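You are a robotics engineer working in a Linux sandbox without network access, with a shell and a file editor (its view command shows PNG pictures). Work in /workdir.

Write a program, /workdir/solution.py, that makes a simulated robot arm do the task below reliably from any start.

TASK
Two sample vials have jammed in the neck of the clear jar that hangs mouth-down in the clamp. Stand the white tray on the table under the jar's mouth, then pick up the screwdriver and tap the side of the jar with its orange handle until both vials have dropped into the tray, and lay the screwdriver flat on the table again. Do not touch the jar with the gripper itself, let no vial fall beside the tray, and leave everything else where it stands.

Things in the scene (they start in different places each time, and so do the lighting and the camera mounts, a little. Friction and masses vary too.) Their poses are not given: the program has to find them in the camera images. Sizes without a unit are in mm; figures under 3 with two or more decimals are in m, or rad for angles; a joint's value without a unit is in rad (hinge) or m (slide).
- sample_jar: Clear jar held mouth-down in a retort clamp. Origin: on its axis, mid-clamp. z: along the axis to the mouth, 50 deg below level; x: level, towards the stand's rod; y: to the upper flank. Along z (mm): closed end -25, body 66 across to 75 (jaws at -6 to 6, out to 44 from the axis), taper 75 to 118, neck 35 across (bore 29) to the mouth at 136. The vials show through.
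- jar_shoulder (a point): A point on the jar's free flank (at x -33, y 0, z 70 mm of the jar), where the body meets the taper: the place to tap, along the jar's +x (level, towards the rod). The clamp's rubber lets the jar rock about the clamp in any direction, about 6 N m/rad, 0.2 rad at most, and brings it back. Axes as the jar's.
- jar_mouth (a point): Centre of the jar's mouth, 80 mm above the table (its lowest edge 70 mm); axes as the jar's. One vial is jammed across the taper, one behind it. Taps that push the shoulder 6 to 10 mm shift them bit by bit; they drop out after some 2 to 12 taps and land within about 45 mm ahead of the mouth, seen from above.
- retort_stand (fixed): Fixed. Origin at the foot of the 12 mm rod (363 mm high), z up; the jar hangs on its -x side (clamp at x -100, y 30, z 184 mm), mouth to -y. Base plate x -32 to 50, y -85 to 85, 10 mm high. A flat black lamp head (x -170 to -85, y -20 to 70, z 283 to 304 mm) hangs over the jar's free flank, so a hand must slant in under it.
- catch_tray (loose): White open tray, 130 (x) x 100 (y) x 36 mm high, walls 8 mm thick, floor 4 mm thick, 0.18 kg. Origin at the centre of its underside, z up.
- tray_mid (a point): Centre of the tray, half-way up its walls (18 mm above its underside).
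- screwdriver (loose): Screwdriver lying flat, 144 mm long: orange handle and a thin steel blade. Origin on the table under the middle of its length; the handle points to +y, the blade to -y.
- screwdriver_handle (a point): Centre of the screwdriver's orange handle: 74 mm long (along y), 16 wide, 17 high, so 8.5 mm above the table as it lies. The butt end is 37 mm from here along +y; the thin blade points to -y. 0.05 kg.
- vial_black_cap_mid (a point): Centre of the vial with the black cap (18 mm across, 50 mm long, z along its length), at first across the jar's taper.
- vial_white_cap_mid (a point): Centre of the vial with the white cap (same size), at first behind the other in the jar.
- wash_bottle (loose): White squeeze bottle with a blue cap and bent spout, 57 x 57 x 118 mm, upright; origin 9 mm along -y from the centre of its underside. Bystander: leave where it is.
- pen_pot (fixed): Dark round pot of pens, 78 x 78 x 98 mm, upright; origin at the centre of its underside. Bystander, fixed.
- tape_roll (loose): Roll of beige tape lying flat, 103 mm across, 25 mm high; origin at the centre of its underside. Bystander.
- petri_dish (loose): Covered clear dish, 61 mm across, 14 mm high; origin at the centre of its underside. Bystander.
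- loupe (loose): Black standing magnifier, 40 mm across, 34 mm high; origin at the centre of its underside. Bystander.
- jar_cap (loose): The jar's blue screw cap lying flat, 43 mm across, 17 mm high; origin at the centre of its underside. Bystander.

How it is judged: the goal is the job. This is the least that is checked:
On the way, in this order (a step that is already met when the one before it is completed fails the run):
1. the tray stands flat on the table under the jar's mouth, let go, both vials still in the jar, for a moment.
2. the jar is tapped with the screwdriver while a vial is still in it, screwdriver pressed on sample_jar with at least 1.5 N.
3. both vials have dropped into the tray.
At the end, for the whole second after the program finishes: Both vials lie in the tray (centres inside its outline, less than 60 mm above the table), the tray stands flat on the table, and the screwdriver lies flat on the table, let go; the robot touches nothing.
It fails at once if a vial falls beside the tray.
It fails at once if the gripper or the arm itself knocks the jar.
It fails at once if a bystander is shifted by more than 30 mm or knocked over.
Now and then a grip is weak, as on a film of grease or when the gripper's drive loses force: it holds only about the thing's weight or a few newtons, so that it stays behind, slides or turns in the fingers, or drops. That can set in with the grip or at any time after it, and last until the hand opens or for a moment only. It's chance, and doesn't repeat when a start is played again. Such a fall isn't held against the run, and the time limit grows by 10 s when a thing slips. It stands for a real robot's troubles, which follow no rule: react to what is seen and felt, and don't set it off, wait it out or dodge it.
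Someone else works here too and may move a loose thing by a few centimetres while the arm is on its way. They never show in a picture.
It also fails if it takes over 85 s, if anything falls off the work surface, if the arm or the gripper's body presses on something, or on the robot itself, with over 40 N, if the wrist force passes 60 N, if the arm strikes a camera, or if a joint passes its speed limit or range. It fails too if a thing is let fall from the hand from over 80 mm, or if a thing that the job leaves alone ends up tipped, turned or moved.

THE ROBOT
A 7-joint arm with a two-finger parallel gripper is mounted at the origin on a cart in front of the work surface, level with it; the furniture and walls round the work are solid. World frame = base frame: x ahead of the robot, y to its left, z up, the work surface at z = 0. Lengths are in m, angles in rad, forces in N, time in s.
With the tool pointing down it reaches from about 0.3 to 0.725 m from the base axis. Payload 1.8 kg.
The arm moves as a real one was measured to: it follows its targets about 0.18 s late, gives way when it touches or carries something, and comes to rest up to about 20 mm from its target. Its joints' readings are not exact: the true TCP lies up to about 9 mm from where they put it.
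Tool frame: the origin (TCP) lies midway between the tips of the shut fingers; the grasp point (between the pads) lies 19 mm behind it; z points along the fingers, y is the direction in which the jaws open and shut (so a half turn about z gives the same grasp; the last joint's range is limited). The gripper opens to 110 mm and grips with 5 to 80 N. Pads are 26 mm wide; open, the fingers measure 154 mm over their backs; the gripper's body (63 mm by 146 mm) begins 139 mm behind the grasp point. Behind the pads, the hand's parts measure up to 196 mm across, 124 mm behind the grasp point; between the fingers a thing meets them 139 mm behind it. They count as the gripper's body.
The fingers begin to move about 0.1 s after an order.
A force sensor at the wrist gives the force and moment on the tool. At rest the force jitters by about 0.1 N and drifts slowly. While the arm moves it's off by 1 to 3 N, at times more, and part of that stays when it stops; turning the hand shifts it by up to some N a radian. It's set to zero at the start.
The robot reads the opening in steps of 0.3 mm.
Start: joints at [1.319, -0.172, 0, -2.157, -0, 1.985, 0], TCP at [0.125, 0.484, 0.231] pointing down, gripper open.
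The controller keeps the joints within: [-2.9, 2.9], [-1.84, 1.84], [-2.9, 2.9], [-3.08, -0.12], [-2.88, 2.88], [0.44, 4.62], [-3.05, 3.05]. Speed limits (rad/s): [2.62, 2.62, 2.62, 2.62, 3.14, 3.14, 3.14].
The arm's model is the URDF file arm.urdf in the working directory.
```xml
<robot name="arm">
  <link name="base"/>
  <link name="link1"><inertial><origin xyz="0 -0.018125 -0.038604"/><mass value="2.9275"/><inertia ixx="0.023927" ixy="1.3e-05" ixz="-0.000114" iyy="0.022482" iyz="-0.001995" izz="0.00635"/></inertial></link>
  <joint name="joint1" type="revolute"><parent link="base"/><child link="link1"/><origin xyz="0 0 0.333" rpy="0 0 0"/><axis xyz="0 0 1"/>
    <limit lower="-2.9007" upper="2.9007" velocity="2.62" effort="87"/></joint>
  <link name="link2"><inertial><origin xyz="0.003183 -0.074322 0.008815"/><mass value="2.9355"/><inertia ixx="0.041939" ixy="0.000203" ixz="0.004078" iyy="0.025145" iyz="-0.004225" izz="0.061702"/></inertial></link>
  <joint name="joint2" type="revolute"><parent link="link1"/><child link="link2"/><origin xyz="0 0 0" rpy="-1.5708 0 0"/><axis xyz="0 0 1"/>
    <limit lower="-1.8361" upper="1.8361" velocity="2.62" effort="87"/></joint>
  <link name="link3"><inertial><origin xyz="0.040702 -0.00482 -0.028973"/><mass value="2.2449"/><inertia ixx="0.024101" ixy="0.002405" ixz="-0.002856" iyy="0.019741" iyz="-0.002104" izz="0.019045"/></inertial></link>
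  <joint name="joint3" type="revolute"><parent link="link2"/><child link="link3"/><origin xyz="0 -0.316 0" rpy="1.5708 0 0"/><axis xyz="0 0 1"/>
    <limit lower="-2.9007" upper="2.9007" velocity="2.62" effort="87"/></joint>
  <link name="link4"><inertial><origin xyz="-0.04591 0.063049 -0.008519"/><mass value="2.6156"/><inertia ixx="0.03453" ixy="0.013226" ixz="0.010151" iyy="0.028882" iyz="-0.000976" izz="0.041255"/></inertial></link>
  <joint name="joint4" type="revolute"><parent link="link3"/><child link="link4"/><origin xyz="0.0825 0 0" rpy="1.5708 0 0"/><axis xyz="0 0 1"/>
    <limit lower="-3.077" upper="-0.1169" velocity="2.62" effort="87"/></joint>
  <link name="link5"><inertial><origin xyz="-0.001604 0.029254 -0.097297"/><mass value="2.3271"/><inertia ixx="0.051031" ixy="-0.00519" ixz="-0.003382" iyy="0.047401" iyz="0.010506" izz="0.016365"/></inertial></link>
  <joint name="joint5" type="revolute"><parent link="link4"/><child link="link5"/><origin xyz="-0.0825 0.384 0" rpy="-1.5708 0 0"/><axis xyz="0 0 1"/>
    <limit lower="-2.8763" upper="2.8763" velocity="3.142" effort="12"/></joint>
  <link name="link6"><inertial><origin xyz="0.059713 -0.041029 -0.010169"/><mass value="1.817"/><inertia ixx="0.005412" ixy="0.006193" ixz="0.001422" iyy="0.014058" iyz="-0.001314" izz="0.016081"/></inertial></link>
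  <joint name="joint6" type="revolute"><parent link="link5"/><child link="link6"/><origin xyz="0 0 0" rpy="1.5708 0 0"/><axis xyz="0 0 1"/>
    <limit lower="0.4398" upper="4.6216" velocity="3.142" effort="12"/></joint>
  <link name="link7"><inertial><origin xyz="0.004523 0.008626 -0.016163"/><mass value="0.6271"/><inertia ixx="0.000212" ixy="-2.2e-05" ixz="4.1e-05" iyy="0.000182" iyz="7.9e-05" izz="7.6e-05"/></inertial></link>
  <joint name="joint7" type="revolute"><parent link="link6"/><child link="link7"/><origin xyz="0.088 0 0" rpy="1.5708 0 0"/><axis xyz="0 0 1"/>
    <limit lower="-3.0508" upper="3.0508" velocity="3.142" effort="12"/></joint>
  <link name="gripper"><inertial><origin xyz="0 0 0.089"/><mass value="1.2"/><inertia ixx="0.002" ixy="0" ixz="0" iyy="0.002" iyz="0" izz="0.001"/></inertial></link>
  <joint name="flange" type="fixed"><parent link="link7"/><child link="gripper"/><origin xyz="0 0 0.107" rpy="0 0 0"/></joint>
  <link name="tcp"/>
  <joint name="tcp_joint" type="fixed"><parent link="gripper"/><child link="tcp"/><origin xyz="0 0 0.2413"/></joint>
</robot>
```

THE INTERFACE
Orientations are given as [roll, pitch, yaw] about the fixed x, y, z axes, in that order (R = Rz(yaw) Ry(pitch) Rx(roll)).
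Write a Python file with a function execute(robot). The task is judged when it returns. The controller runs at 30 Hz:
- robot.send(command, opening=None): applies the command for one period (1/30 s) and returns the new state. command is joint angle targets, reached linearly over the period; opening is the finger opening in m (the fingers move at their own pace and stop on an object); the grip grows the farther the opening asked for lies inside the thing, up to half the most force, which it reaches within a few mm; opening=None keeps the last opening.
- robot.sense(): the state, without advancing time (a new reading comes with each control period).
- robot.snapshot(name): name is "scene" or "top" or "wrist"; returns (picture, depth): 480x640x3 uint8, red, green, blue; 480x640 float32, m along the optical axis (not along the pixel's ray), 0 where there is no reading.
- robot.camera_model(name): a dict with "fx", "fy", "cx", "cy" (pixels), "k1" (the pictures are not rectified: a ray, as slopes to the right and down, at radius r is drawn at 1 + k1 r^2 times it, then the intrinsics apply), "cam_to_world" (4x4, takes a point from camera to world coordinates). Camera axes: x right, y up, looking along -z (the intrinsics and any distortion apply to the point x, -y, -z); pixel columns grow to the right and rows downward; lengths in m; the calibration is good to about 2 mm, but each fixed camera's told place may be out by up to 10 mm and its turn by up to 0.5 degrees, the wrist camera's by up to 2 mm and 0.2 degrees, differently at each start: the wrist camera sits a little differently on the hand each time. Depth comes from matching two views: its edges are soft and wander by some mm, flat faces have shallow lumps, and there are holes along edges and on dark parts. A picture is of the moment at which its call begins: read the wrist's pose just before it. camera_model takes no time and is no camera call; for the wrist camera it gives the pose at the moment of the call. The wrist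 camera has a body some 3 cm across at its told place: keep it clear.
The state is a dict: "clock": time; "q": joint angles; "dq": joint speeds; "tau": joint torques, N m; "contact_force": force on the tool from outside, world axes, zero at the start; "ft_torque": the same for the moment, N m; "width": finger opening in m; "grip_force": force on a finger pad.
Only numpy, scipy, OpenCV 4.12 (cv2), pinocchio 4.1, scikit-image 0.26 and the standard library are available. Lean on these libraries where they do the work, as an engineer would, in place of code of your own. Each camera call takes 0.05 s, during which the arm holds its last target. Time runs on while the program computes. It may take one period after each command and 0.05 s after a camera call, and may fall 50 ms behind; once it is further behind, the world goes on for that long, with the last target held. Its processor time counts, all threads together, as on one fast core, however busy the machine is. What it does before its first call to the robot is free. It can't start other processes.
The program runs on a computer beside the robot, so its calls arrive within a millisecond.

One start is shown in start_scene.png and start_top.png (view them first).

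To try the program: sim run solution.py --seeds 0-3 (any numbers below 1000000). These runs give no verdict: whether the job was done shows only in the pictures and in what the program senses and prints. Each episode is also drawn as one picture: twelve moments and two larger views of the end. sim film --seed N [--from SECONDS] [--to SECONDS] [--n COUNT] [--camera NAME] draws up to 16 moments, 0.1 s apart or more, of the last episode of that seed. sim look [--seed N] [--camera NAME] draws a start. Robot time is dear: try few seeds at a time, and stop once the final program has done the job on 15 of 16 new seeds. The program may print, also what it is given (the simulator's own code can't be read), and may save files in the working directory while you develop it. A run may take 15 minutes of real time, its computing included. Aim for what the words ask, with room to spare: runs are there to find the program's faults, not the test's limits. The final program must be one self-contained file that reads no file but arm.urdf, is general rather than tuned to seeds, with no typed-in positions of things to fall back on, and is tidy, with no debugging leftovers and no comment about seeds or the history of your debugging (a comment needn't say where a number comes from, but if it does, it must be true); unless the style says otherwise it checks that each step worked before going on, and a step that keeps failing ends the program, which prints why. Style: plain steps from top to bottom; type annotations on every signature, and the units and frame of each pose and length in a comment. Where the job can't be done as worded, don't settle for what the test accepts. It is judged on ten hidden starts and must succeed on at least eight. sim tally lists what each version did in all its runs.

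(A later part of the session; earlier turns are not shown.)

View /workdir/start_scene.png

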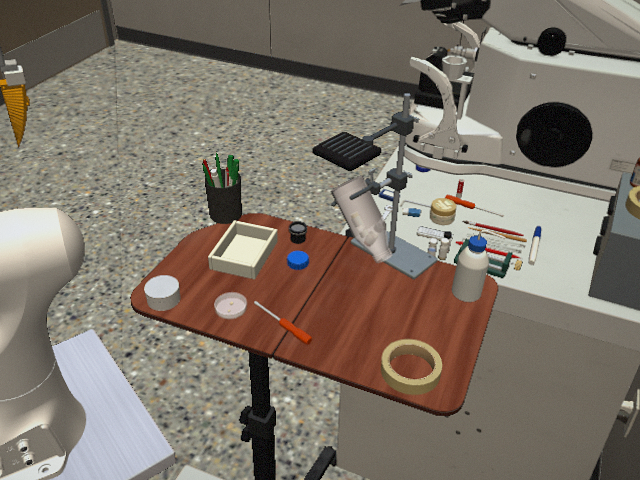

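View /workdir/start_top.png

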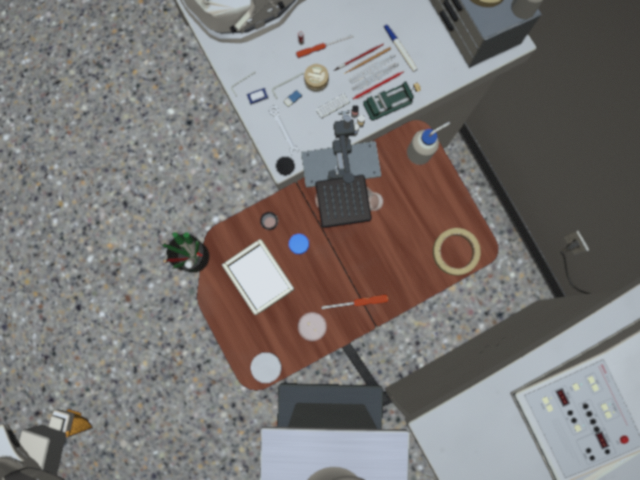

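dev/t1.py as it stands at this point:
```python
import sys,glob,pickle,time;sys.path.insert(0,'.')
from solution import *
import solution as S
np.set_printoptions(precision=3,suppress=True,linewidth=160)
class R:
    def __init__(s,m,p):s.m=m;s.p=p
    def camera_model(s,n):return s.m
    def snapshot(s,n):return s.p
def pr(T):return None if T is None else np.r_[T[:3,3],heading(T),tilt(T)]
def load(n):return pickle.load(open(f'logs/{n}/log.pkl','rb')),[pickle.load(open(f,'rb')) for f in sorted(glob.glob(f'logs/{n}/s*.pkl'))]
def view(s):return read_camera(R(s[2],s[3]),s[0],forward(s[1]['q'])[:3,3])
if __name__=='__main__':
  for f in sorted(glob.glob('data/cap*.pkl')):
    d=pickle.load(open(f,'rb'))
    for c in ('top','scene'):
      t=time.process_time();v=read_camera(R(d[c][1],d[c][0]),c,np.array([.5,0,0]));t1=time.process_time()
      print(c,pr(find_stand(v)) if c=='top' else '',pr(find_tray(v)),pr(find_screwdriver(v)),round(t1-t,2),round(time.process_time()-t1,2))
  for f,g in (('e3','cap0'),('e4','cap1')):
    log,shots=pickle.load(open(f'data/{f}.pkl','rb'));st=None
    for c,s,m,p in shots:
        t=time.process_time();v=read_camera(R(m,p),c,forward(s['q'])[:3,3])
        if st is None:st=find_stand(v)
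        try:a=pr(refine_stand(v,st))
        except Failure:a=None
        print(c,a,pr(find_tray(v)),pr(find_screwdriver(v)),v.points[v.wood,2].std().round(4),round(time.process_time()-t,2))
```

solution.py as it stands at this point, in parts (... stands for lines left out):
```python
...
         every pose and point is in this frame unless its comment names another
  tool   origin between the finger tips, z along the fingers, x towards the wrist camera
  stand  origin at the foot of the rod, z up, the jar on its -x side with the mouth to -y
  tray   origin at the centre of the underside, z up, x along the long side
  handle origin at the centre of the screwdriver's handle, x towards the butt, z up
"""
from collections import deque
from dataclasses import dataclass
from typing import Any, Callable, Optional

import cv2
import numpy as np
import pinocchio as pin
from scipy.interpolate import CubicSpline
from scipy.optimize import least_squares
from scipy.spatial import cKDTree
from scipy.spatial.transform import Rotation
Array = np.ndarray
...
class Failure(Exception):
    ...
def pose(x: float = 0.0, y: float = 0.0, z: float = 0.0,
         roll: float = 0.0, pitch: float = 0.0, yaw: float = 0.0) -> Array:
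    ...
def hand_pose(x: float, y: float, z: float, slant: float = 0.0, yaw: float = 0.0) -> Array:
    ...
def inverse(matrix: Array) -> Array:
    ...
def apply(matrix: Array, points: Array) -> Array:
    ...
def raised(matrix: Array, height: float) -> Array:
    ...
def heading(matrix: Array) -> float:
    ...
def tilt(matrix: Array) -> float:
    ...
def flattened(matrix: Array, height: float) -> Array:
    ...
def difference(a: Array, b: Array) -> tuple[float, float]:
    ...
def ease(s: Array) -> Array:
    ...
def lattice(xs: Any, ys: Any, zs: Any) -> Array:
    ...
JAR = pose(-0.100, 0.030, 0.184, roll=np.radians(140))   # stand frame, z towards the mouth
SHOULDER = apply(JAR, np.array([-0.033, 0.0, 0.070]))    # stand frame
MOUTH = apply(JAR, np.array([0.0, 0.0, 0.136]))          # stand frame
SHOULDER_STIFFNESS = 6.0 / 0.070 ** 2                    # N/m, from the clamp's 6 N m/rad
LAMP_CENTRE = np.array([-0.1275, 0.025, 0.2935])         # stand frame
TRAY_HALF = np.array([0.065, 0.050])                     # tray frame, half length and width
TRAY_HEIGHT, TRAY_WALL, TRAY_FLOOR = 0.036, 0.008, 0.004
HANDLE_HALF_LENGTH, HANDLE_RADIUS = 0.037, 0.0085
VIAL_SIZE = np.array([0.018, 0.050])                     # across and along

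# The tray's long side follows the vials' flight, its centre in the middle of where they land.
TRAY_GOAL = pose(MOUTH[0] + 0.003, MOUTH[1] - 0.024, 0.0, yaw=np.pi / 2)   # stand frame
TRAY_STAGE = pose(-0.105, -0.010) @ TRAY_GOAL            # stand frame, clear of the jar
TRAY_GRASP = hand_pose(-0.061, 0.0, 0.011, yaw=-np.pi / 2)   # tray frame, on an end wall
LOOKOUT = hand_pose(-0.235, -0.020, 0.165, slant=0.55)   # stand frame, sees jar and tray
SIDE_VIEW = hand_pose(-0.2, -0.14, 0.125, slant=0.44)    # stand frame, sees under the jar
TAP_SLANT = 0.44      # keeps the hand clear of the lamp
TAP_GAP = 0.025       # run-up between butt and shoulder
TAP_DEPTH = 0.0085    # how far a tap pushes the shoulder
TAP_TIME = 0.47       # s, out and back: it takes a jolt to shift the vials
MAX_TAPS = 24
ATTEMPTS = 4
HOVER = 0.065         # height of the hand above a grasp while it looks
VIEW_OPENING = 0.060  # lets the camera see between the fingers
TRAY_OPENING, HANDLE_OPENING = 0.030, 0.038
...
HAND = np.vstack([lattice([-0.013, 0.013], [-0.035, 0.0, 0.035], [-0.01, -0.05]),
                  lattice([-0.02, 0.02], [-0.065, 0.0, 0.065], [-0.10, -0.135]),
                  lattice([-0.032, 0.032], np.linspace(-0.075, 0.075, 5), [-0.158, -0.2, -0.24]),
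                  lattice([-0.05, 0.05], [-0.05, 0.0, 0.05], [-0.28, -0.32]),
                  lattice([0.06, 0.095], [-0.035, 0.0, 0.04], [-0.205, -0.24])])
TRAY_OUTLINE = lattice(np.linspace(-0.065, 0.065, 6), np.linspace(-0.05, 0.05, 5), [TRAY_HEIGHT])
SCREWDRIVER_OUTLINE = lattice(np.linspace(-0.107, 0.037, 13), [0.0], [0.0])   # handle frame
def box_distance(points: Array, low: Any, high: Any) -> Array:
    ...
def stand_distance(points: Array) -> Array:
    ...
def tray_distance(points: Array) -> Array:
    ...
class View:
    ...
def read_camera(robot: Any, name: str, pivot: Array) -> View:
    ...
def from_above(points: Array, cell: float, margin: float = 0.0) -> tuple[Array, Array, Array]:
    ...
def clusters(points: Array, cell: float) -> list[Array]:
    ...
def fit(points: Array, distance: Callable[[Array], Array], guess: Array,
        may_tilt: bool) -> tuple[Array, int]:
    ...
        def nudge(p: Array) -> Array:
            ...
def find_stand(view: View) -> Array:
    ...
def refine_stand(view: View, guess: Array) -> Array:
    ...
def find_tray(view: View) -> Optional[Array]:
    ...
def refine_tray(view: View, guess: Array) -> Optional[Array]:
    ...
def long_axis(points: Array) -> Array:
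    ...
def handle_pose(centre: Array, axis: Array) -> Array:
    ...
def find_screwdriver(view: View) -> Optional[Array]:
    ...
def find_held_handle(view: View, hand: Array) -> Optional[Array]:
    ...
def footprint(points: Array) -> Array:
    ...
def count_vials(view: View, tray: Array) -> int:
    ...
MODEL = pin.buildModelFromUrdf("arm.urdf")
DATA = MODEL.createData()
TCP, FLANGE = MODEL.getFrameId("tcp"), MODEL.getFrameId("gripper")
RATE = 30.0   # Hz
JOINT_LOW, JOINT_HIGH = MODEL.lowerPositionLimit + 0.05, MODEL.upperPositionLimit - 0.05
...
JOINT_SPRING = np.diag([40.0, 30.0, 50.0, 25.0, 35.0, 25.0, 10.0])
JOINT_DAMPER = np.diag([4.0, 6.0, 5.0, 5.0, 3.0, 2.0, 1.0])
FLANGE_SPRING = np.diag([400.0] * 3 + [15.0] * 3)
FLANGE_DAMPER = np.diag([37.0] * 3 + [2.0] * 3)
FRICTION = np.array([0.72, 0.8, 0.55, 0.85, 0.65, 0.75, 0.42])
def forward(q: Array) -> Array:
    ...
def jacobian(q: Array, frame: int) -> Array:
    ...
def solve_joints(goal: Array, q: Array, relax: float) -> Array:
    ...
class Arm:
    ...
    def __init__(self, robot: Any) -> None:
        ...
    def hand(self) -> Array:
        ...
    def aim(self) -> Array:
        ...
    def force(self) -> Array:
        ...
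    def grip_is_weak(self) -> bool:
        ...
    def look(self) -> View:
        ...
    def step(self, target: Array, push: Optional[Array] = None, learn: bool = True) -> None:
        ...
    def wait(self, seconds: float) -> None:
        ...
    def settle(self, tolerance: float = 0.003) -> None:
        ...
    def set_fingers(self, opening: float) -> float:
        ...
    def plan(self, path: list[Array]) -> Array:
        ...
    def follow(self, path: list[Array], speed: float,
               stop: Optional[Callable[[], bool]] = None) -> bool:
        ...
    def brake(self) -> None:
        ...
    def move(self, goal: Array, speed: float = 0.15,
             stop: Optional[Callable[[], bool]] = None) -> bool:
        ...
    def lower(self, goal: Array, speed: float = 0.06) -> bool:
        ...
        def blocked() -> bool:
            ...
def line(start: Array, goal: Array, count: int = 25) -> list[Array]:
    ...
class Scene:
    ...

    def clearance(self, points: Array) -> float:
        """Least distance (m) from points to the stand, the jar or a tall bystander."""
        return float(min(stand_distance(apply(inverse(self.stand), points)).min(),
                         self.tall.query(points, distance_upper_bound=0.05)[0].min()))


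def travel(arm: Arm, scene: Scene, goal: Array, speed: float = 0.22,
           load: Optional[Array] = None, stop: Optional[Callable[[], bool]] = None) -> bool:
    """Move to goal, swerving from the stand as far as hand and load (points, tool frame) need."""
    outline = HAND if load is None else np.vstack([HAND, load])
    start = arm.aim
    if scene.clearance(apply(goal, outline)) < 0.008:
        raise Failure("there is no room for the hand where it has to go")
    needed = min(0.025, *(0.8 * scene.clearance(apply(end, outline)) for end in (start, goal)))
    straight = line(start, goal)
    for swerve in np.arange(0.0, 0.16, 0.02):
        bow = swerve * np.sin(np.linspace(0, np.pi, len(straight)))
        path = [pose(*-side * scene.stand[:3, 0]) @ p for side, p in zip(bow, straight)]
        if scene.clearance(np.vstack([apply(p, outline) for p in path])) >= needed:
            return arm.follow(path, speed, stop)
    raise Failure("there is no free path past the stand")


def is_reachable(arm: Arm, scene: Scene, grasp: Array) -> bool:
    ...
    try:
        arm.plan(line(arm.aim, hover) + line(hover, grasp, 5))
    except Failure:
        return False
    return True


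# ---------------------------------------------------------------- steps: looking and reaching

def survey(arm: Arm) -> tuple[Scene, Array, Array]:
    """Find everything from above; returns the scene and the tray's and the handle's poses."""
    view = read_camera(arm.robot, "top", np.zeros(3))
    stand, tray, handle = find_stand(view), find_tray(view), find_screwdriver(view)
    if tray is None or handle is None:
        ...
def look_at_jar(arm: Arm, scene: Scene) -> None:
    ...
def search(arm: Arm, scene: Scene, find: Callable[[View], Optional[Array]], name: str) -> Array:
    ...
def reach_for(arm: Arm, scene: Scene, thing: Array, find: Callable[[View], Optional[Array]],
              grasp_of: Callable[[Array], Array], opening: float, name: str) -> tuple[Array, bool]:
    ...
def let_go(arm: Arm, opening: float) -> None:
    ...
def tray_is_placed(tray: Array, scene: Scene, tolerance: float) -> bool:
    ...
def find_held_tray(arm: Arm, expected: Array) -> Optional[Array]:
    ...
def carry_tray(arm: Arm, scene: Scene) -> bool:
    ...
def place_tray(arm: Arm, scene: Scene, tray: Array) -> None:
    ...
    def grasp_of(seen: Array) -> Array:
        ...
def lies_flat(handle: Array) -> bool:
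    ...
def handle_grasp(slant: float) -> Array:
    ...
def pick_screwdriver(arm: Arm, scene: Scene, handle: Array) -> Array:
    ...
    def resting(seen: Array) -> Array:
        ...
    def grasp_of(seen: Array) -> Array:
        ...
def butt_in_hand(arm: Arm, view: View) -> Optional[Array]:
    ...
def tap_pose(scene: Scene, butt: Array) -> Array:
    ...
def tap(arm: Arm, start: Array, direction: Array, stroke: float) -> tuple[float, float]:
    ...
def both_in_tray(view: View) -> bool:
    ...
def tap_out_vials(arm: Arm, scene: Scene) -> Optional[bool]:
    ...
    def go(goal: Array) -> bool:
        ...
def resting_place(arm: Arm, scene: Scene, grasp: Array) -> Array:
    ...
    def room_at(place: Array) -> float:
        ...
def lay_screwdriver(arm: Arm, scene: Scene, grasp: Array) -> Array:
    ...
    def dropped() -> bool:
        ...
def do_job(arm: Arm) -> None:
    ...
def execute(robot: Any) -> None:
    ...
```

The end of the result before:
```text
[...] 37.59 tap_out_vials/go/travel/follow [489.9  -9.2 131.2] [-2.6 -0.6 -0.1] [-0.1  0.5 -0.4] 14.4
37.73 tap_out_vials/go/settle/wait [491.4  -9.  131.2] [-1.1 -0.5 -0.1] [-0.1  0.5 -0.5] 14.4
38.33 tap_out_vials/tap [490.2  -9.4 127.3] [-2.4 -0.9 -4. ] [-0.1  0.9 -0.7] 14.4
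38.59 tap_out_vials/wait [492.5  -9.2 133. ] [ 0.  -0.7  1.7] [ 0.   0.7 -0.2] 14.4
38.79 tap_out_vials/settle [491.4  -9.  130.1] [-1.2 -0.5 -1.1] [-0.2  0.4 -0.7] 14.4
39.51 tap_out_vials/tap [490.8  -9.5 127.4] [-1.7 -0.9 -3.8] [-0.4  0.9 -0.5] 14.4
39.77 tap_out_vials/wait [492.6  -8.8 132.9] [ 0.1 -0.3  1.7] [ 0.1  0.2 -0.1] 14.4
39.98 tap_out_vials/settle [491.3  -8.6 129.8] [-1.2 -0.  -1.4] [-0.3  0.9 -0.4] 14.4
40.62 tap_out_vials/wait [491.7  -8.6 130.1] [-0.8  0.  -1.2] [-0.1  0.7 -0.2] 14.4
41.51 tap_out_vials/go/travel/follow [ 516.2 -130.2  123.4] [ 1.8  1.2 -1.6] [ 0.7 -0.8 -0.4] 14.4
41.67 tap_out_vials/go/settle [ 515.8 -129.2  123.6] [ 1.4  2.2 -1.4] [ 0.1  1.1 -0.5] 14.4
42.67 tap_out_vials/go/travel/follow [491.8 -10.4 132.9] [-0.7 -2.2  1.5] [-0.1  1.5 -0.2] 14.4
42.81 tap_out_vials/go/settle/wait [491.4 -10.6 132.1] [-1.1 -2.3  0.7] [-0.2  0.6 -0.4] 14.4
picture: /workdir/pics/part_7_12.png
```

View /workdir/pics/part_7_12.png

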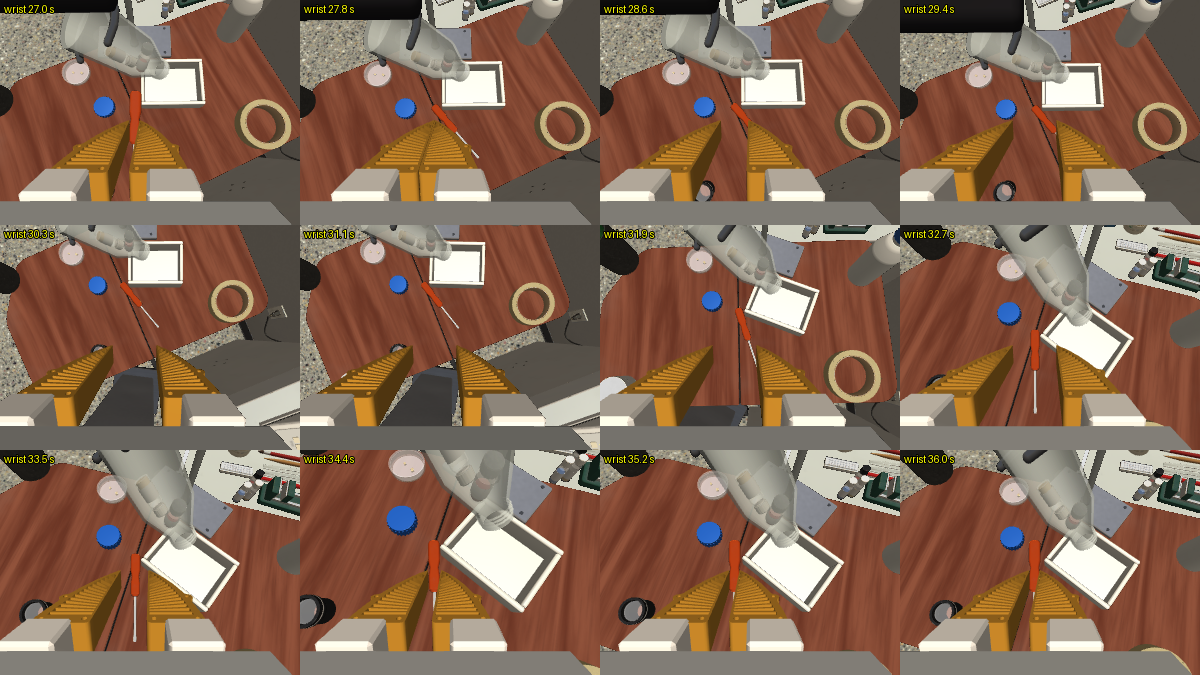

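```bash
cd /workdir; python - <<'E'
s=open('solution.py').read()
def rep(a,b):
    global s
    assert a in s,a
    s=s.replace(a,b)
a=s.index('def travel(');b=s.index('# ---------------------------------------------------------------- steps: looking')
s=s[:a]+'''def route(arm: Arm, scene: Scene, goal: Array, outline: Array) -> list[Array]:
    """Tool poses to goal that are within reach and keep outline (points, tool frame) clear.

    The line bows towards the robot to pass the stand, or away from it to spare the elbow.
    """
    start = arm.aim
    if scene.clearance(apply(goal, outline)) < 0.008:
        raise Failure("there is no room for the hand where it has to go")
    needed = min(0.025, *(0.8 * scene.clearance(apply(end, outline)) for end in (start, goal)))
    straight = line(start, goal)
    outward = straight[len(straight) // 2][:2, 3]
    bow = np.outer(np.sin(np.linspace(0, np.pi, len(straight))), outward / np.linalg.norm(outward))
    for swerve in sorted(0.02 * np.arange(-7, 5), key=abs):
        path = [pose(*swerve * side) @ p for side, p in zip(bow, straight)]
        if scene.clearance(np.vstack([apply(p, outline) for p in path])) >= needed:
            with suppress(Failure):
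                arm.plan(path)
                return path
    raise Failure("there is no free path within the arm's reach")


def travel(arm: Arm, scene: Scene, goal: Array, speed: float = 0.22,
           load: Optional[Array] = None, stop: Optional[Callable[[], bool]] = None) -> bool:
    """Move to goal carrying load (points, tool frame); False if stop() cut the move short."""
    outline = HAND if load is None else np.vstack([HAND, load])
    return arm.follow(route(arm, scene, goal, outline), speed, stop)


def is_reachable(arm: Arm, scene: Scene, grasp: Array) -> bool:
    """Can the hand hover over a grasp pose and come down to it, with room to spare?"""
    hover = raised(grasp, HOVER)
    if scene.clearance(np.vstack([apply(grasp, HAND), apply(hover, HAND)])) < 0.018:
        return False
    try:
        joints = arm.plan(route(arm, scene, hover, HAND) + line(hover, grasp, 5))
    except Failure:
        return False
    return bool(np.minimum(joints[-5:] - JOINT_LOW, JOINT_HIGH - joints[-5:]).min() > 0.03)


'''+s[b:]
rep("from dataclasses","from contextlib import suppress\nfrom dataclasses")
rep("hand_pose(-0.235, -0.020, 0.165, slant=0.55)","hand_pose(-0.225, -0.025, 0.150, slant=0.44)")
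open('solution.py','w').write(s)
E
cat > dev/mc.py <<'E'
from t1 import *
import collections,builtins
S.print=lambda *a,**k:None
class Fake:
    def __init__(s):s.q=np.array([1.319,-.165,0,-2.156,0,1.985,0])
    def sense(s):return dict(q=s.q,width=.1)
class KA(Arm):
    def follow(s,path,speed,stop=None):
        j=s.plan(path);s.planned.append(j[-1]);s.m=min(s.m,np.minimum(j-JOINT_LOW,JOINT_HIGH-j).min());s.j.append(j)
        s.c=min(s.c,s.sc.clearance(np.vstack([apply(p,HAND) for p in path])));return True
_,shots=load(17);v=view(shots[0]);free=v.points[v.wood]
rng=np.random.default_rng(int(sys.argv[1]));U=rng.uniform;fails=collections.Counter();ms=[];sl=collections.Counter();J=[]
for it in range(150):
    yaw=U(-.05,.6);st=pose(U(.665,.745),U(-.03,.05),yaw=yaw)
    tall=np.vstack([np.c_[c[0]+r*np.cos(a:=np.linspace(0,6.3,20)),c[1]+r*np.sin(a),np.full(20,z)] for c in((.52,.31),(.77,-.17)) for z,r in((.06,.04),(.1,.04),(.15,.05))])
    sc=Scene(st,cKDTree(tall),free);a=KA(Fake());a.m=9;a.c=9;a.sc=sc;a.j=[]
    tray=pose(U(.40,.48),U(.13,.22),yaw=U(-.25,.7));h=pose(U(.40,.48),U(-.14,-.05),.0085,yaw=U(-1.55,-.7))
    try:
        w='look';travel(a,sc,st@LOOKOUT)
        w='tray';g=tray@TRAY_GRASP;travel(a,sc,raised(g,HOVER));a.move(g);held=inverse(TRAY_GRASP)
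        for i,t in enumerate((flattened(tray,.052),flattened(st@TRAY_STAGE,.052),flattened(st@TRAY_STAGE,.02),flattened(st@TRAY_GOAL,.012))):
            w=f'leg{i}';travel(a,sc,t@TRAY_GRASP,load=apply(held,TRAY_OUTLINE))
        a.move(raised(a.aim,.05));w='look2';travel(a,sc,st@LOOKOUT)
        w='sd'
        for slant in (0.38, 0.28, 0.5, 0.15, 0.62, 0.0,None):
            if slant is None:raise Failure('unreach')
            if is_reachable(a,sc,g:=h@handle_grasp(slant)):break
        sl[slant]+=1;travel(a,sc,raised(g,HOVER));a.move(g);a.move(raised(g,HOVER))
        butt=(inverse(handle_grasp(slant))@pose(.037))[:3,3]
        w='tap';T=tap_pose(sc,butt);travel(a,sc,pose(*-.01*st[:3,0])@T,load=butt[None]);a.move(T)
        w='side';travel(a,sc,st@SIDE_VIEW,load=butt[None]);travel(a,sc,T,load=butt[None])
        w='lay';g=resting_place(a,sc,handle_grasp(slant));travel(a,sc,raised(g,HOVER),load=apply(inverse(handle_grasp(slant)),SCREWDRIVER_OUTLINE));a.move(g)
        w='search';a.move(raised(g,HOVER))
        for x,y in ((-0.30, -0.06), (-0.28, 0.12)):travel(a,sc,st@hand_pose(x,y,.2,.2))
    except Failure as e:fails[w,str(e)]+=1;print(w,e,pr(st),pr(tray),pr(h))
    ms.append((a.m,a.c));J+=a.j
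J=np.vstack(J)
print(fails,sl,np.percentile(ms,[0,5,50],axis=0),J.min(0),J.max(0))
E
OMP_NUM_THREADS=1 python dev/mc.py 0
```

```text
leg1 there is no free path within the arm's reach [ 0.687 -0.027  0.     0.364  0.   ] [0.401 0.203 0.    0.617 0.   ] [ 0.449 -0.074  0.009 -1.088  0.   ]
leg1 there is no free path within the arm's reach [ 0.73  -0.03   0.     0.558  0.   ] [0.469 0.133 0.    0.443 0.   ] [ 0.414 -0.062  0.009 -1.09   0.   ]
look2 there is no free path within the arm's reach [ 0.699 -0.028  0.     0.145  0.   ] [0.41  0.19  0.    0.365 0.   ] [ 0.449 -0.105  0.009 -0.702  0.   ]
leg1 there is no free path within the arm's reach [0.72  0.022 0.    0.588 0.   ] [ 0.455  0.165  0.    -0.122  0.   ] [ 0.458 -0.093  0.009 -1.286  0.   ]
look2 there is no free path within the arm's reach [0.736 0.045 0.    0.266 0.   ] [0.429 0.181 0.    0.056 0.   ] [ 0.448 -0.11   0.009 -1.217  0.   ]
leg1 there is no free path within the arm's reach [0.683 0.02  0.    0.529 0.   ] [0.407 0.205 0.    0.498 0.   ] [ 0.419 -0.061  0.009 -1.5    0.   ]
look2 there is no free path within the arm's reach [0.677 0.006 0.    0.168 0.   ] [ 0.464  0.151  0.    -0.201  0.   ] [ 0.432 -0.122  0.009 -1.473  0.   ]
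look2 there is no free path within the arm's reach [0.689 0.024 0.    0.327 0.   ] [0.416 0.215 0.    0.097 0.   ] [ 0.408 -0.083  0.009 -0.762  0.   ]
look2 there is no free path within the arm's reach [0.741 0.01  0.    0.236 0.   ] [0.434 0.186 0.    0.695 0.   ] [ 0.476 -0.099  0.009 -0.906  0.   ]
look2 there is no free path within the arm's reach [0.707 0.033 0.    0.273 0.   ] [0.433 0.196 0.    0.426 0.   ] [ 0.475 -0.13   0.009 -0.93   0.   ]
leg1 there is no free path within the arm's reach [ 0.742 -0.029  0.     0.553  0.   ] [0.469 0.218 0.    0.659 0.   ] [ 0.412 -0.052  0.009 -0.794  0.   ]
leg1 there is no free path within the arm's reach [ 0.703 -0.011  0.     0.485  0.   ] [0.464 0.213 0.    0.003 0.   ] [ 0.443 -0.1    0.009 -0.759  0.   ]
look2 there is no free path within the arm's reach [ 0.724  0.019  0.    -0.024  0.   ] [ 0.402  0.195  0.    -0.235  0.   ] [ 0.461 -0.094  0.009 -0.76   0.   ]
look2 there is no free path within the arm's reach [ 0.732 -0.025  0.    -0.007  0.   ] [0.428 0.169 0.    0.668 0.   ] [ 0.445 -0.117  0.009 -1.345  0.   ]
leg1 there is no free path within the arm's reach [ 0.683 -0.02   0.     0.527  0.   ] [0.423 0.183 0.    0.276 0.   ] [ 0.465 -0.09   0.009 -1.305  0.   ]
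look2 there is no free path within the arm's reach [0.73  0.02  0.    0.218 0.   ] [0.477 0.163 0.    0.275 0.   ] [ 0.448 -0.064  0.009 -1.426  0.   ]
look2 there is no free path within the arm's reach [ 0.738 -0.027  0.     0.214  0.   ] [0.466 0.167 0.    0.538 0.   ] [ 0.401 -0.107  0.009 -1.483  0.   ]
look2 there is no free path within the arm's reach [0.687 0.026 0.    0.374 0.   ] [0.476 0.141 0.    0.572 0.   ] [ 0.405 -0.106  0.009 -1.185  0.   ]
look2 there is no free path within the arm's reach [0.743 0.032 0.    0.268 0.   ] [0.425 0.154 0.    0.57  0.   ] [ 0.471 -0.094  0.009 -1.257  0.   ]
leg1 there is no free path within the arm's reach [ 0.69  -0.015  0.     0.597  0.   ] [0.47  0.203 0.    0.384 0.   ] [ 0.477 -0.057  0.009 -0.914  0.   ]
leg1 there is no free path within the arm's reach [ 0.685 -0.019  0.     0.509  0.   ] [ 0.454  0.194  0.    -0.091  0.   ] [ 0.432 -0.058  0.009 -1.073  0.   ]
look2 there is no free path within the arm's reach [0.681 0.012 0.    0.326 0.   ] [0.442 0.138 0.    0.683 0.   ] [ 0.446 -0.139  0.009 -0.893  0.   ]
leg1 there is no free path within the arm's reach [ 0.712 -0.004  0.     0.586  0.   ] [ 0.415  0.191  0.    -0.065  0.   ] [ 0.446 -0.086  0.009 -0.732  0.   ]
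look2 there is no free path within the arm's reach [ 0.705  0.03   0.    -0.003  0.   ] [ 0.414  0.165  0.    -0.19   0.   ] [ 0.458 -0.132  0.009 -1.214  0.   ]
leg1 there is no free path within the arm's reach [0.703 0.043 0.    0.518 0.   ] [ 0.461  0.212  0.    -0.129  0.   ] [ 0.406 -0.134  0.009 -0.811  0.   ]
leg1 there is no free path within the arm's reach [ 0.705 -0.017  0.     0.362  0.   ] [0.454 0.159 0.    0.425 0.   ] [ 0.437 -0.094  0.009 -0.879  0.   ]
look2 there is no free path within the arm's reach [ 0.711 -0.014  0.     0.01   0.   ] [0.465 0.174 0.    0.689 0.   ] [ 0.415 -0.053  0.009 -0.869  0.   ]
look2 there is no free path within the arm's reach [0.73  0.018 0.    0.263 0.   ] [ 0.452  0.212  0.    -0.188  0.   ] [ 0.467 -0.106  0.009 -1.273  0.   ]
leg1 there is no free path within the arm's reach [0.727 0.009 0.    0.596 0.   ] [ 0.434  0.209  0.    -0.168  0.   ] [ 0.457 -0.069  0.009 -0.871  0.   ]
look2 there is no free path within the arm's reach [ 0.729 -0.012  0.     0.159  0.   ] [0.429 0.168 0.    0.264 0.   ] [ 0.409 -0.103  0.009 -1.55   0.   ]
leg1 there is no free path within the arm's reach [ 0.733 -0.019  0.     0.434  0.   ] [0.456 0.204 0.    0.683 0.   ] [ 0.468 -0.102  0.009 -0.717  0.   ]
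leg1 there is no free path within the arm's reach [0.705 0.03  0.    0.583 0.   ] [0.473 0.173 0.    0.571 0.   ] [ 0.456 -0.114  0.009 -0.897  0.   ]
leg1 there is no free path within the arm's reach [0.673 0.001 0.    0.321 0.   ] [0.406 0.173 0.    0.157 0.   ] [ 0.434 -0.087  0.009 -1.446  0.   ]
leg1 there is no free path within the arm's reach [0.72  0.036 0.    0.557 0.   ] [ 0.472  0.182  0.    -0.212  0.   ] [ 0.457 -0.089  0.009 -0.848  0.   ]
look2 there is no free path within the arm's reach [0.73  0.05  0.    0.296 0.   ] [0.428 0.145 0.    0.122 0.   ] [ 0.46  -0.1    0.009 -1.05   0.   ]
look2 there is no free path within the arm's reach [ 0.723 -0.008  0.     0.033  0.   ] [0.415 0.208 0.    0.286 0.   ] [ 0.439 -0.059  0.009 -1.477  0.   ]
leg1 there is no free path within the arm's reach [ 0.691 -0.016  0.     0.403  0.   ] [0.454 0.163 0.    0.063 0.   ] [ 0.475 -0.122  0.009 -1.115  0.   ]
look2 there is no free path within the arm's reach [ 0.678  0.041  0.    -0.034  0.   ] [ 0.463  0.18   0.    -0.039  0.   ] [ 0.445 -0.139  0.009 -0.944  0.   ]
look2 there is no free path within the arm's reach [0.717 0.019 0.    0.416 0.   ] [0.406 0.152 0.    0.296 0.   ] [ 0.432 -0.051  0.009 -0.765  0.   ]
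look2 there is no free path within the arm's reach [0.712 0.026 0.    0.049 0.   ] [0.411 0.158 0.    0.43  0.   ] [ 0.472 -0.109  0.009 -1.347  0.   ]
leg1 there is no free path within the arm's reach [0.712 0.008 0.    0.484 0.   ] [ 0.42   0.137  0.    -0.233  0.   ] [ 0.446 -0.123  0.009 -0.721  0.   ]
look2 there is no free path within the arm's reach [0.701 0.002 0.    0.02  0.   ] [0.419 0.197 0.    0.362 0.   ] [ 0.458 -0.133  0.009 -1.25   0.   ]
look2 there is no free path within the arm's reach [ 0.699 -0.027  0.     0.288  0.   ] [ 0.416  0.215  0.    -0.096  0.   ] [ 0.468 -0.066  0.009 -1.217  0.   ]
look2 there is no free path within the arm's reach [0.731 0.024 0.    0.253 0.   ] [0.467 0.198 0.    0.407 0.   ] [ 0.473 -0.066  0.009 -1.398  0.   ]
leg1 there is no free path within the arm's reach [0.672 0.004 0.    0.436 0.   ] [0.432 0.148 0.    0.641 0.   ] [ 0.408 -0.14   0.009 -1.276  0.   ]
leg1 there is no free path within the arm's reach [0.686 0.036 0.    0.594 0.   ] [0.414 0.183 0.    0.66  0.   ] [ 0.457 -0.052  0.009 -1.062  0.   ]
leg1 there is no free path within the arm's reach [0.732 0.032 0.    0.589 0.   ] [0.471 0.187 0.    0.089 0.   ] [ 0.442 -0.12   0.009 -0.889  0.   ]
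look2 there is no free path within the arm's reach [0.711 0.013 0.    0.061 0.   ] [ 0.454  0.198  0.    -0.146  0.   ] [ 0.45  -0.103  0.009 -1.028  0.   ]
look2 there is no free path within the arm's reach [0.712 0.029 0.    0.401 0.   ] [0.442 0.172 0.    0.022 0.   ] [ 0.418 -0.077  0.009 -0.959  0.   ]
look2 there is no free path within the arm's reach [0.743 0.024 0.    0.077 0.   ] [0.442 0.206 0.    0.212 0.   ] [ 0.438 -0.117  0.009 -1.417  0.   ]
leg1 there is no free path within the arm's reach [0.733 0.024 0.    0.413 0.   ] [0.43  0.182 0.    0.285 0.   ] [ 0.475 -0.105  0.009 -1.41   0.   ]
leg1 there is no free path within the arm's reach [ 0.737 -0.026  0.     0.52   0.   ] [0.416 0.187 0.    0.499 0.   ] [ 0.449 -0.123  0.009 -1.45   0.   ]
look2 there is no free path within the arm's reach [ 0.73  -0.013  0.     0.279  0.   ] [ 0.406  0.18   0.    -0.068  0.   ] [ 0.405 -0.07   0.009 -0.852  0.   ]
look2 there is no free path within the arm's reach [ 0.689 -0.008  0.     0.209  0.   ] [0.429 0.182 0.    0.251 0.   ] [ 0.428 -0.083  0.009 -0.976  0.   ]
look2 there is no free path within the arm's reach [0.696 0.02  0.    0.313 0.   ] [0.447 0.161 0.    0.038 0.   ] [ 0.444 -0.085  0.009 -1.031  0.   ]
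look2 there is no free path within the arm's reach [0.71  0.049 0.    0.199 0.   ] [ 0.434  0.206  0.    -0.173  0.   ] [ 0.47  -0.055  0.009 -1.327  0.   ]
look2 there is no free path within the arm's reach [ 0.704 -0.015  0.    -0.042  0.   ] [0.478 0.211 0.    0.663 0.   ] [ 0.448 -0.094  0.009 -0.842  0.   ]
look2 there is no free path within the arm's reach [0.685 0.045 0.    0.374 0.   ] [0.435 0.2   0.    0.226 0.   ] [ 0.415 -0.113  0.009 -1.062  0.   ]
look2 there is no free path within the arm's reach [0.666 0.005 0.    0.043 0.   ] [0.461 0.185 0.    0.058 0.   ] [ 0.457 -0.096  0.009 -0.7    0.   ]
leg1 there is no free path within the arm's reach [ 0.731 -0.009  0.     0.454  0.   ] [0.412 0.148 0.    0.161 0.   ] [ 0.441 -0.122  0.009 -0.887  0.   ]
leg1 there is no free path within the arm's reach [0.69  0.011 0.    0.514 0.   ] [ 0.448  0.195  0.    -0.11   0.   ] [ 0.422 -0.074  0.009 -1.067  0.   ]
leg1 there is no free path within the arm's reach [0.701 0.003 0.    0.535 0.   ] [0.425 0.151 0.    0.368 0.   ] [ 0.421 -0.062  0.009 -1.32   0.   ]
look2 there is no free path within the arm's reach [0.71  0.02  0.    0.388 0.   ] [ 0.472  0.145  0.    -0.108  0.   ] [ 0.41  -0.133  0.009 -1.096  0.   ]
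look2 there is no free path within the arm's reach [ 0.73  -0.028  0.     0.058  0.   ] [ 0.43   0.173  0.    -0.044  0.   ] [ 0.428 -0.12   0.009 -1.31   0.   ]
leg1 there is no free path within the arm's reach [0.698 0.001 0.    0.552 0.   ] [0.449 0.19  0.    0.377 0.   ] [ 0.407 -0.088  0.009 -0.924  0.   ]
leg1 there is no free path within the arm's reach [ 0.712 -0.02   0.     0.467  0.   ] [0.407 0.159 0.    0.631 0.   ] [ 0.438 -0.059  0.009 -1.159  0.   ]
leg1 there is no free path within the arm's reach [0.704 0.027 0.    0.441 0.   ] [0.425 0.21  0.    0.002 0.   ] [ 0.4   -0.075  0.009 -0.975  0.   ]
look2 there is no free path within the arm's reach [0.72  0.017 0.    0.377 0.   ] [ 0.409  0.19   0.    -0.244  0.   ] [ 0.415 -0.102  0.009 -1.228  0.   ]
look2 there is no free path within the arm's reach [0.699 0.02  0.    0.027 0.   ] [ 0.43   0.194  0.    -0.031  0.   ] [ 0.412 -0.073  0.009 -0.982  0.   ]
look2 there is no free path within the arm's reach [0.676 0.023 0.    0.229 0.   ] [0.46  0.145 0.    0.405 0.   ] [ 0.428 -0.058  0.009 -0.911  0.   ]
look2 there is no free path within the arm's reach [ 0.74  -0.028  0.     0.128  0.   ] [0.415 0.152 0.    0.445 0.   ] [ 0.442 -0.098  0.009 -1.361  0.   ]
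leg1 there is no free path within the arm's reach [ 0.674 -0.01   0.     0.442  0.   ] [0.465 0.171 0.    0.583 0.   ] [ 0.448 -0.069  0.009 -1.391  0.   ]
look2 there is no free path within the arm's reach [0.695 0.01  0.    0.156 0.   ] [ 0.438  0.204  0.    -0.085  0.   ] [ 0.468 -0.06   0.009 -1.486  0.   ]
look2 there is no free path within the arm's reach [ 0.688  0.002  0.    -0.044  0.   ] [0.478 0.136 0.    0.492 0.   ] [ 0.438 -0.128  0.009 -1.239  0.   ]
look2 there is no free path within the arm's reach [ 0.684 -0.006  0.     0.198  0.   ] [0.434 0.217 0.    0.186 0.   ] [ 0.476 -0.137  0.009 -1.494  0.   ]
look2 there is no free path within the arm's reach [ 0.718 -0.012  0.    -0.032  0.   ] [0.446 0.202 0.    0.065 0.   ] [ 0.42  -0.075  0.009 -1.145  0.   ]
look2 there is no free path within the arm's reach [0.672 0.029 0.    0.047 0.   ] [0.469 0.21  0.    0.235 0.   ] [ 0.412 -0.12   0.009 -1.165  0.   ]
leg1 there is no free path within the arm's reach [ 0.717 -0.008  0.     0.504  0.   ] [0.46  0.169 0.    0.684 0.   ] [ 0.434 -0.065  0.009 -1.538  0.   ]
leg1 there is no free path within the arm's reach [0.697 0.01  0.    0.417 0.   ] [ 0.416  0.214  0.    -0.06   0.   ] [ 0.445 -0.086  0.009 -0.82   0.   ]
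look2 there is no free path within the arm's reach [0.731 0.012 0.    0.253 0.   ] [0.477 0.194 0.    0.616 0.   ] [ 0.475 -0.068  0.009 -1.446  0.   ]
look2 there is no free path within the arm's reach [ 0.714 -0.008  0.     0.031  0.   ] [0.431 0.146 0.    0.474 0.   ] [ 0.468 -0.128  0.009 -1.111  0.   ]
look2 there is no free path within the arm's reach [0.728 0.007 0.    0.207 0.   ] [0.458 0.181 0.    0.679 0.   ] [ 0.434 -0.051  0.009 -1.197  0.   ]
look2 there is no free path within the arm's reach [ 0.728 -0.008  0.     0.069  0.   ] [ 0.445  0.188  0.    -0.06   0.   ] [ 0.403 -0.051  0.009 -0.855  0.   ]
look2 there is no free path within the arm's reach [ 0.733 -0.009  0.     0.03   0.   ] [0.42  0.2   0.    0.469 0.   ] [ 0.468 -0.128  0.009 -0.915  0.   ]
look2 there is no free path within the arm's reach [0.691 0.029 0.    0.255 0.   ] [ 0.468  0.159  0.    -0.103  0.   ] [ 0.479 -0.057  0.009 -1.304  0.   ]
leg1 there is no free path within the arm's reach [0.672 0.043 0.    0.479 0.   ] [0.462 0.148 0.    0.031 0.   ] [ 0.448 -0.108  0.009 -0.924  0.   ]
look2 there is no free path within the arm's reach [0.682 0.019 0.    0.335 0.   ] [ 0.401  0.14   0.    -0.097  0.   ] [ 0.428 -0.139  0.009 -0.76   0.   ]
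look2 there is no free path within the arm's reach [0.687 0.    0.    0.106 0.   ] [0.475 0.162 0.    0.16  0.   ] [ 0.424 -0.052  0.009 -1.24   0.   ]
look2 there is no free path within the arm's reach [0.718 0.027 0.    0.004 0.   ] [0.43  0.149 0.    0.139 0.   ] [ 0.435 -0.05   0.009 -0.82   0.   ]
look2 there is no free path within the arm's reach [0.681 0.025 0.    0.354 0.   ] [0.461 0.137 0.    0.111 0.   ] [ 0.426 -0.089  0.009 -0.995  0.   ]
look2 there is no free path within the arm's reach [0.703 0.049 0.    0.068 0.   ] [0.401 0.163 0.    0.068 0.   ] [ 0.432 -0.062  0.009 -1.177  0.   ]
leg1 there is no free path within the arm's reach [0.711 0.004 0.    0.524 0.   ] [0.42  0.204 0.    0.362 0.   ] [ 0.417 -0.128  0.009 -1.443  0.   ]
leg1 there is no free path within the arm's reach [0.697 0.036 0.    0.541 0.   ] [ 0.472  0.15   0.    -0.219  0.   ] [ 0.414 -0.07   0.009 -1.537  0.   ]
look2 there is no free path within the arm's reach [0.68  0.031 0.    0.317 0.   ] [0.438 0.179 0.    0.029 0.   ] [ 0.437 -0.136  0.009 -0.862  0.   ]
leg1 there is no free path within the arm's reach [0.725 0.01  0.    0.54  0.   ] [0.468 0.13  0.    0.383 0.   ] [ 0.461 -0.111  0.009 -0.822  0.   ]
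look2 there is no free path within the arm's reach [ 0.716 -0.006  0.    -0.05   0.   ] [ 0.45   0.153  0.    -0.051  0.   ] [ 0.45  -0.095  0.009 -1.391  0.   ]
leg1 there is no free path within the arm's reach [0.736 0.014 0.    0.526 0.   ] [0.456 0.171 0.    0.511 0.   ] [ 0.467 -0.071  0.009 -1.343  0.   ]
look2 there is no free path within the arm's reach [ 0.718  0.003  0.    -0.034  0.   ] [0.472 0.207 0.    0.257 0.   ] [ 0.43  -0.076  0.009 -0.947  0.   ]
leg1 there is no free path within the arm's reach [0.732 0.016 0.    0.393 0.   ] [0.441 0.177 0.    0.595 0.   ] [ 0.429 -0.064  0.009 -1.121  0.   ]
look2 there is no free path within the arm's reach [ 0.701 -0.007  0.     0.005  0.   ] [ 0.442  0.207  0.    -0.08   0.   ] [ 0.438 -0.088  0.009 -0.896  0.   ]
leg1 there is no free path within the arm's reach [0.709 0.044 0.    0.562 0.   ] [0.427 0.199 0.    0.476 0.   ] [ 0.444 -0.124  0.009 -1.222  0.   ]
look2 there is no free path within the arm's reach [0.742 0.022 0.    0.139 0.   ] [0.473 0.157 0.    0.157 0.   ] [ 0.445 -0.108  0.009 -1.162  0.   ]
leg1 there is no free path within the arm's reach [ 0.667 -0.003  0.     0.34   0.   ] [0.4   0.173 0.    0.328 0.   ] [ 0.407 -0.118  0.009 -0.867  0.   ]
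leg1 there is no free path within the arm's reach [0.696 0.035 0.    0.496 0.   ] [0.422 0.194 0.    0.268 0.   ] [ 0.435 -0.081  0.009 -1.539  0.   ]
look2 there is no free path within the arm's reach [0.689 0.024 0.    0.056 0.   ] [0.456 0.191 0.    0.479 0.   ] [ 0.406 -0.13   0.009 -0.823  0.   ]
look2 there is no free path within the arm's reach [0.71  0.01  0.    0.182 0.   ] [0.45  0.137 0.    0.481 0.   ] [ 0.41  -0.079  0.009 -1.208  0.   ]
look2 there is no free path within the arm's reach [ 0.719 -0.     0.     0.27   0.   ] [0.404 0.217 0.    0.247 0.   ] [ 0.459 -0.092  0.009 -0.853  0.   ]
look2 there is no free path within the arm's reach [0.675 0.021 0.    0.317 0.   ] [0.414 0.204 0.    0.397 0.   ] [ 0.475 -0.083  0.009 -1.359  0.   ]
look2 there is no free path within the arm's reach [0.727 0.027 0.    0.312 0.   ] [0.427 0.189 0.    0.639 0.   ] [ 0.455 -0.107  0.009 -0.776  0.   ]
leg1 there is no free path within the arm's reach [ 0.733 -0.021  0.     0.488  0.   ] [0.423 0.201 0.    0.011 0.   ] [ 0.406 -0.079  0.009 -0.871  0.   ]
leg1 there is no free path within the arm's reach [0.693 0.015 0.    0.367 0.   ] [0.402 0.181 0.    0.564 0.   ] [ 0.406 -0.106  0.009 -1.41   0.   ]
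look2 there is no free path within the arm's reach [0.666 0.036 0.    0.197 0.   ] [0.44  0.169 0.    0.322 0.   ] [ 0.468 -0.114  0.009 -1.323  0.   ]
look2 there is no free path within the arm's reach [ 0.686 -0.025  0.    -0.018  0.   ] [ 0.403  0.18   0.    -0.075  0.   ] [ 0.406 -0.057  0.009 -1.424  0.   ]
look2 there is no free path within the arm's reach [0.743 0.023 0.    0.012 0.   ] [ 0.458  0.181  0.    -0.183  0.   ] [ 0.467 -0.102  0.009 -1.216  0.   ]
look2 there is no free path within the arm's reach [0.674 0.012 0.    0.038 0.   ] [0.445 0.177 0.    0.332 0.   ] [ 0.47  -0.095  0.009 -1.228  0.   ]
look2 there is no free path within the arm's reach [0.69  0.015 0.    0.117 0.   ] [ 0.464  0.17   0.    -0.211  0.   ] [ 0.415 -0.132  0.009 -1.267  0.   ]
look2 there is no free path within the arm's reach [0.712 0.023 0.    0.395 0.   ] [0.436 0.14  0.    0.031 0.   ] [ 0.441 -0.095  0.009 -1.343  0.   ]
leg1 there is no free path within the arm's reach [0.7   0.038 0.    0.486 0.   ] [ 0.421  0.215  0.    -0.144  0.   ] [ 0.462 -0.138  0.009 -1.349  0.   ]
leg1 there is no free path within the arm's reach [0.693 0.045 0.    0.516 0.   ] [0.474 0.202 0.    0.126 0.   ] [ 0.469 -0.099  0.009 -1.443  0.   ]
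leg1 there is no free path within the arm's reach [ 0.73  -0.019  0.     0.504  0.   ] [0.469 0.177 0.    0.456 0.   ] [ 0.421 -0.121  0.009 -0.829  0.   ]
leg1 there is no free path within the arm's reach [ 0.677 -0.001  0.     0.34   0.   ] [0.469 0.172 0.    0.07  0.   ] [ 0.427 -0.066  0.009 -1.164  0.   ]
leg1 there is no free path within the arm's reach [0.69  0.031 0.    0.566 0.   ] [ 0.423  0.199  0.    -0.233  0.   ] [ 0.41  -0.117  0.009 -0.81   0.   ]
look2 there is no free path within the arm's reach [ 0.704 -0.021  0.     0.16   0.   ] [ 0.445  0.139  0.    -0.115  0.   ] [ 0.464 -0.118  0.009 -1.498  0.   ]
leg1 there is no free path within the arm's reach [ 0.677 -0.026  0.     0.341  0.   ] [0.466 0.166 0.    0.572 0.   ] [ 0.46  -0.122  0.009 -1.478  0.   ]
look2 there is no free path within the arm's reach [ 0.705 -0.001  0.     0.061  0.   ] [0.467 0.172 0.    0.277 0.   ] [ 0.431 -0.072  0.009 -0.964  0.   ]
leg1 there is no free path within the arm's reach [0.727 0.002 0.    0.396 0.   ] [0.41  0.204 0.    0.078 0.   ] [ 0.455 -0.051  0.009 -0.954  0.   ]
leg1 there is no free path within the arm's reach [0.666 0.018 0.    0.539 0.   ] [0.408 0.209 0.    0.662 0.   ] [ 0.403 -0.128  0.009 -0.842  0.   ]
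look2 there is no free path within the arm's reach [0.744 0.031 0.    0.396 0.   ] [ 0.448  0.179  0.    -0.241  0.   ] [ 0.463 -0.105  0.009 -1.459  0.   ]
look2 there is no free path within the arm's reach [0.695 0.018 0.    0.305 0.   ] [0.401 0.145 0.    0.263 0.   ] [ 0.449 -0.133  0.009 -1.009  0.   ]
leg1 there is no free path within the arm's reach [0.688 0.012 0.    0.497 0.   ] [ 0.472  0.193  0.    -0.054  0.   ] [ 0.477 -0.109  0.009 -0.849  0.   ]
look2 there is no free path within the arm's reach [0.728 0.044 0.    0.244 0.   ] [0.472 0.202 0.    0.057 0.   ] [ 0.473 -0.126  0.009 -1.329  0.   ]
leg1 there is no free path within the arm's reach [ 0.725 -0.026  0.     0.37   0.   ] [0.422 0.163 0.    0.555 0.   ] [ 0.4   -0.06   0.009 -1.265  0.   ]
leg1 there is no free path within the arm's reach [ 0.74  -0.025  0.     0.351  0.   ] [0.444 0.15  0.    0.417 0.   ] [ 0.465 -0.118  0.009 -0.819  0.   ]
look2 there is no free path within the arm's reach [ 0.703 -0.019  0.     0.065  0.   ] [0.425 0.164 0.    0.411 0.   ] [ 0.425 -0.092  0.009 -0.996  0.   ]
leg1 there is no free path within the arm's reach [ 0.688 -0.025  0.     0.461  0.   ] [0.419 0.179 0.    0.584 0.   ] [ 0.453 -0.085  0.009 -1.523  0.   ]
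look2 there is no free path within the arm's reach [ 0.691 -0.002  0.     0.274  0.   ] [ 0.477  0.145  0.    -0.166  0.   ] [ 0.424 -0.082  0.009 -1.321  0.   ]
leg1 there is no free path within the arm's reach [0.721 0.005 0.    0.409 0.   ] [0.467 0.159 0.    0.342 0.   ] [ 0.443 -0.134  0.009 -1.255  0.   ]
look2 there is no free path within the arm's reach [0.743 0.033 0.    0.316 0.   ] [0.438 0.148 0.    0.006 0.   ] [ 0.403 -0.088  0.009 -1.189  0.   ]
leg1 there is no free path within the arm's reach [0.708 0.003 0.    0.378 0.   ] [0.428 0.134 0.    0.684 0.   ] [ 0.406 -0.138  0.009 -1.367  0.   ]
look2 there is no free path within the arm's reach [ 0.729 -0.018  0.     0.039  0.   ] [0.427 0.131 0.    0.635 0.   ] [ 0.426 -0.064  0.009 -0.732  0.   ]
leg1 there is no free path within the arm's reach [0.686 0.009 0.    0.423 0.   ] [0.463 0.193 0.    0.536 0.   ] [ 0.444 -0.081  0.009 -1.241  0.   ]
look2 there is no free path within the arm's reach [ 0.721 -0.03   0.     0.074  0.   ] [0.463 0.131 0.    0.336 0.   ] [ 0.448 -0.131  0.009 -1.047  0.   ]
leg1 there is no free path within the arm's reach [0.708 0.024 0.    0.443 0.   ] [0.457 0.149 0.    0.63  0.   ] [ 0.426 -0.087  0.009 -1.462  0.   ]
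leg1 there is no free path within the arm's reach [0.717 0.007 0.    0.598 0.   ] [ 0.445  0.132  0.    -0.022  0.   ] [ 0.478 -0.133  0.009 -1.43   0.   ]
look2 there is no free path within the arm's reach [0.727 0.038 0.    0.323 0.   ] [0.469 0.198 0.    0.08  0.   ] [ 0.447 -0.067  0.009 -1.432  0.   ]
look2 there is no free path within the arm's reach [ 0.702 -0.005  0.     0.003  0.   ] [0.4   0.177 0.    0.104 0.   ] [ 0.471 -0.11   0.009 -0.987  0.   ]
look2 there is no free path within the arm's reach [0.689 0.007 0.    0.319 0.   ] [ 0.429  0.151  0.    -0.166  0.   ] [ 0.404 -0.12   0.009 -1.479  0.   ]
look2 there is no free path within the arm's reach [ 0.675 -0.     0.     0.048  0.   ] [ 0.419  0.13   0.    -0.219  0.   ] [ 0.479 -0.118  0.009 -1.515  0.   ]
look2 there is no free path within the arm's reach [0.709 0.001 0.    0.357 0.   ] [0.459 0.214 0.    0.127 0.   ] [ 0.43  -0.094  0.009 -1.351  0.   ]
look2 there is no free path within the arm's reach [0.696 0.024 0.    0.063 0.   ] [0.401 0.142 0.    0.518 0.   ] [ 0.427 -0.09   0.009 -1.503  0.   ]
Counter({('look2', "there is no free path within the arm's reach"): 89, ('leg1', "there is no free path within the arm's reach"): 61}) Counter() [[0.021 0.004]
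 [0.059 0.009]
 [0.135 0.027]] [-0.256 -0.965 -0.919 -3.006 -0.452  1.985 -1.409] [ 1.319  0.717  0.448 -1.416  0.573  2.84   2.332]
```

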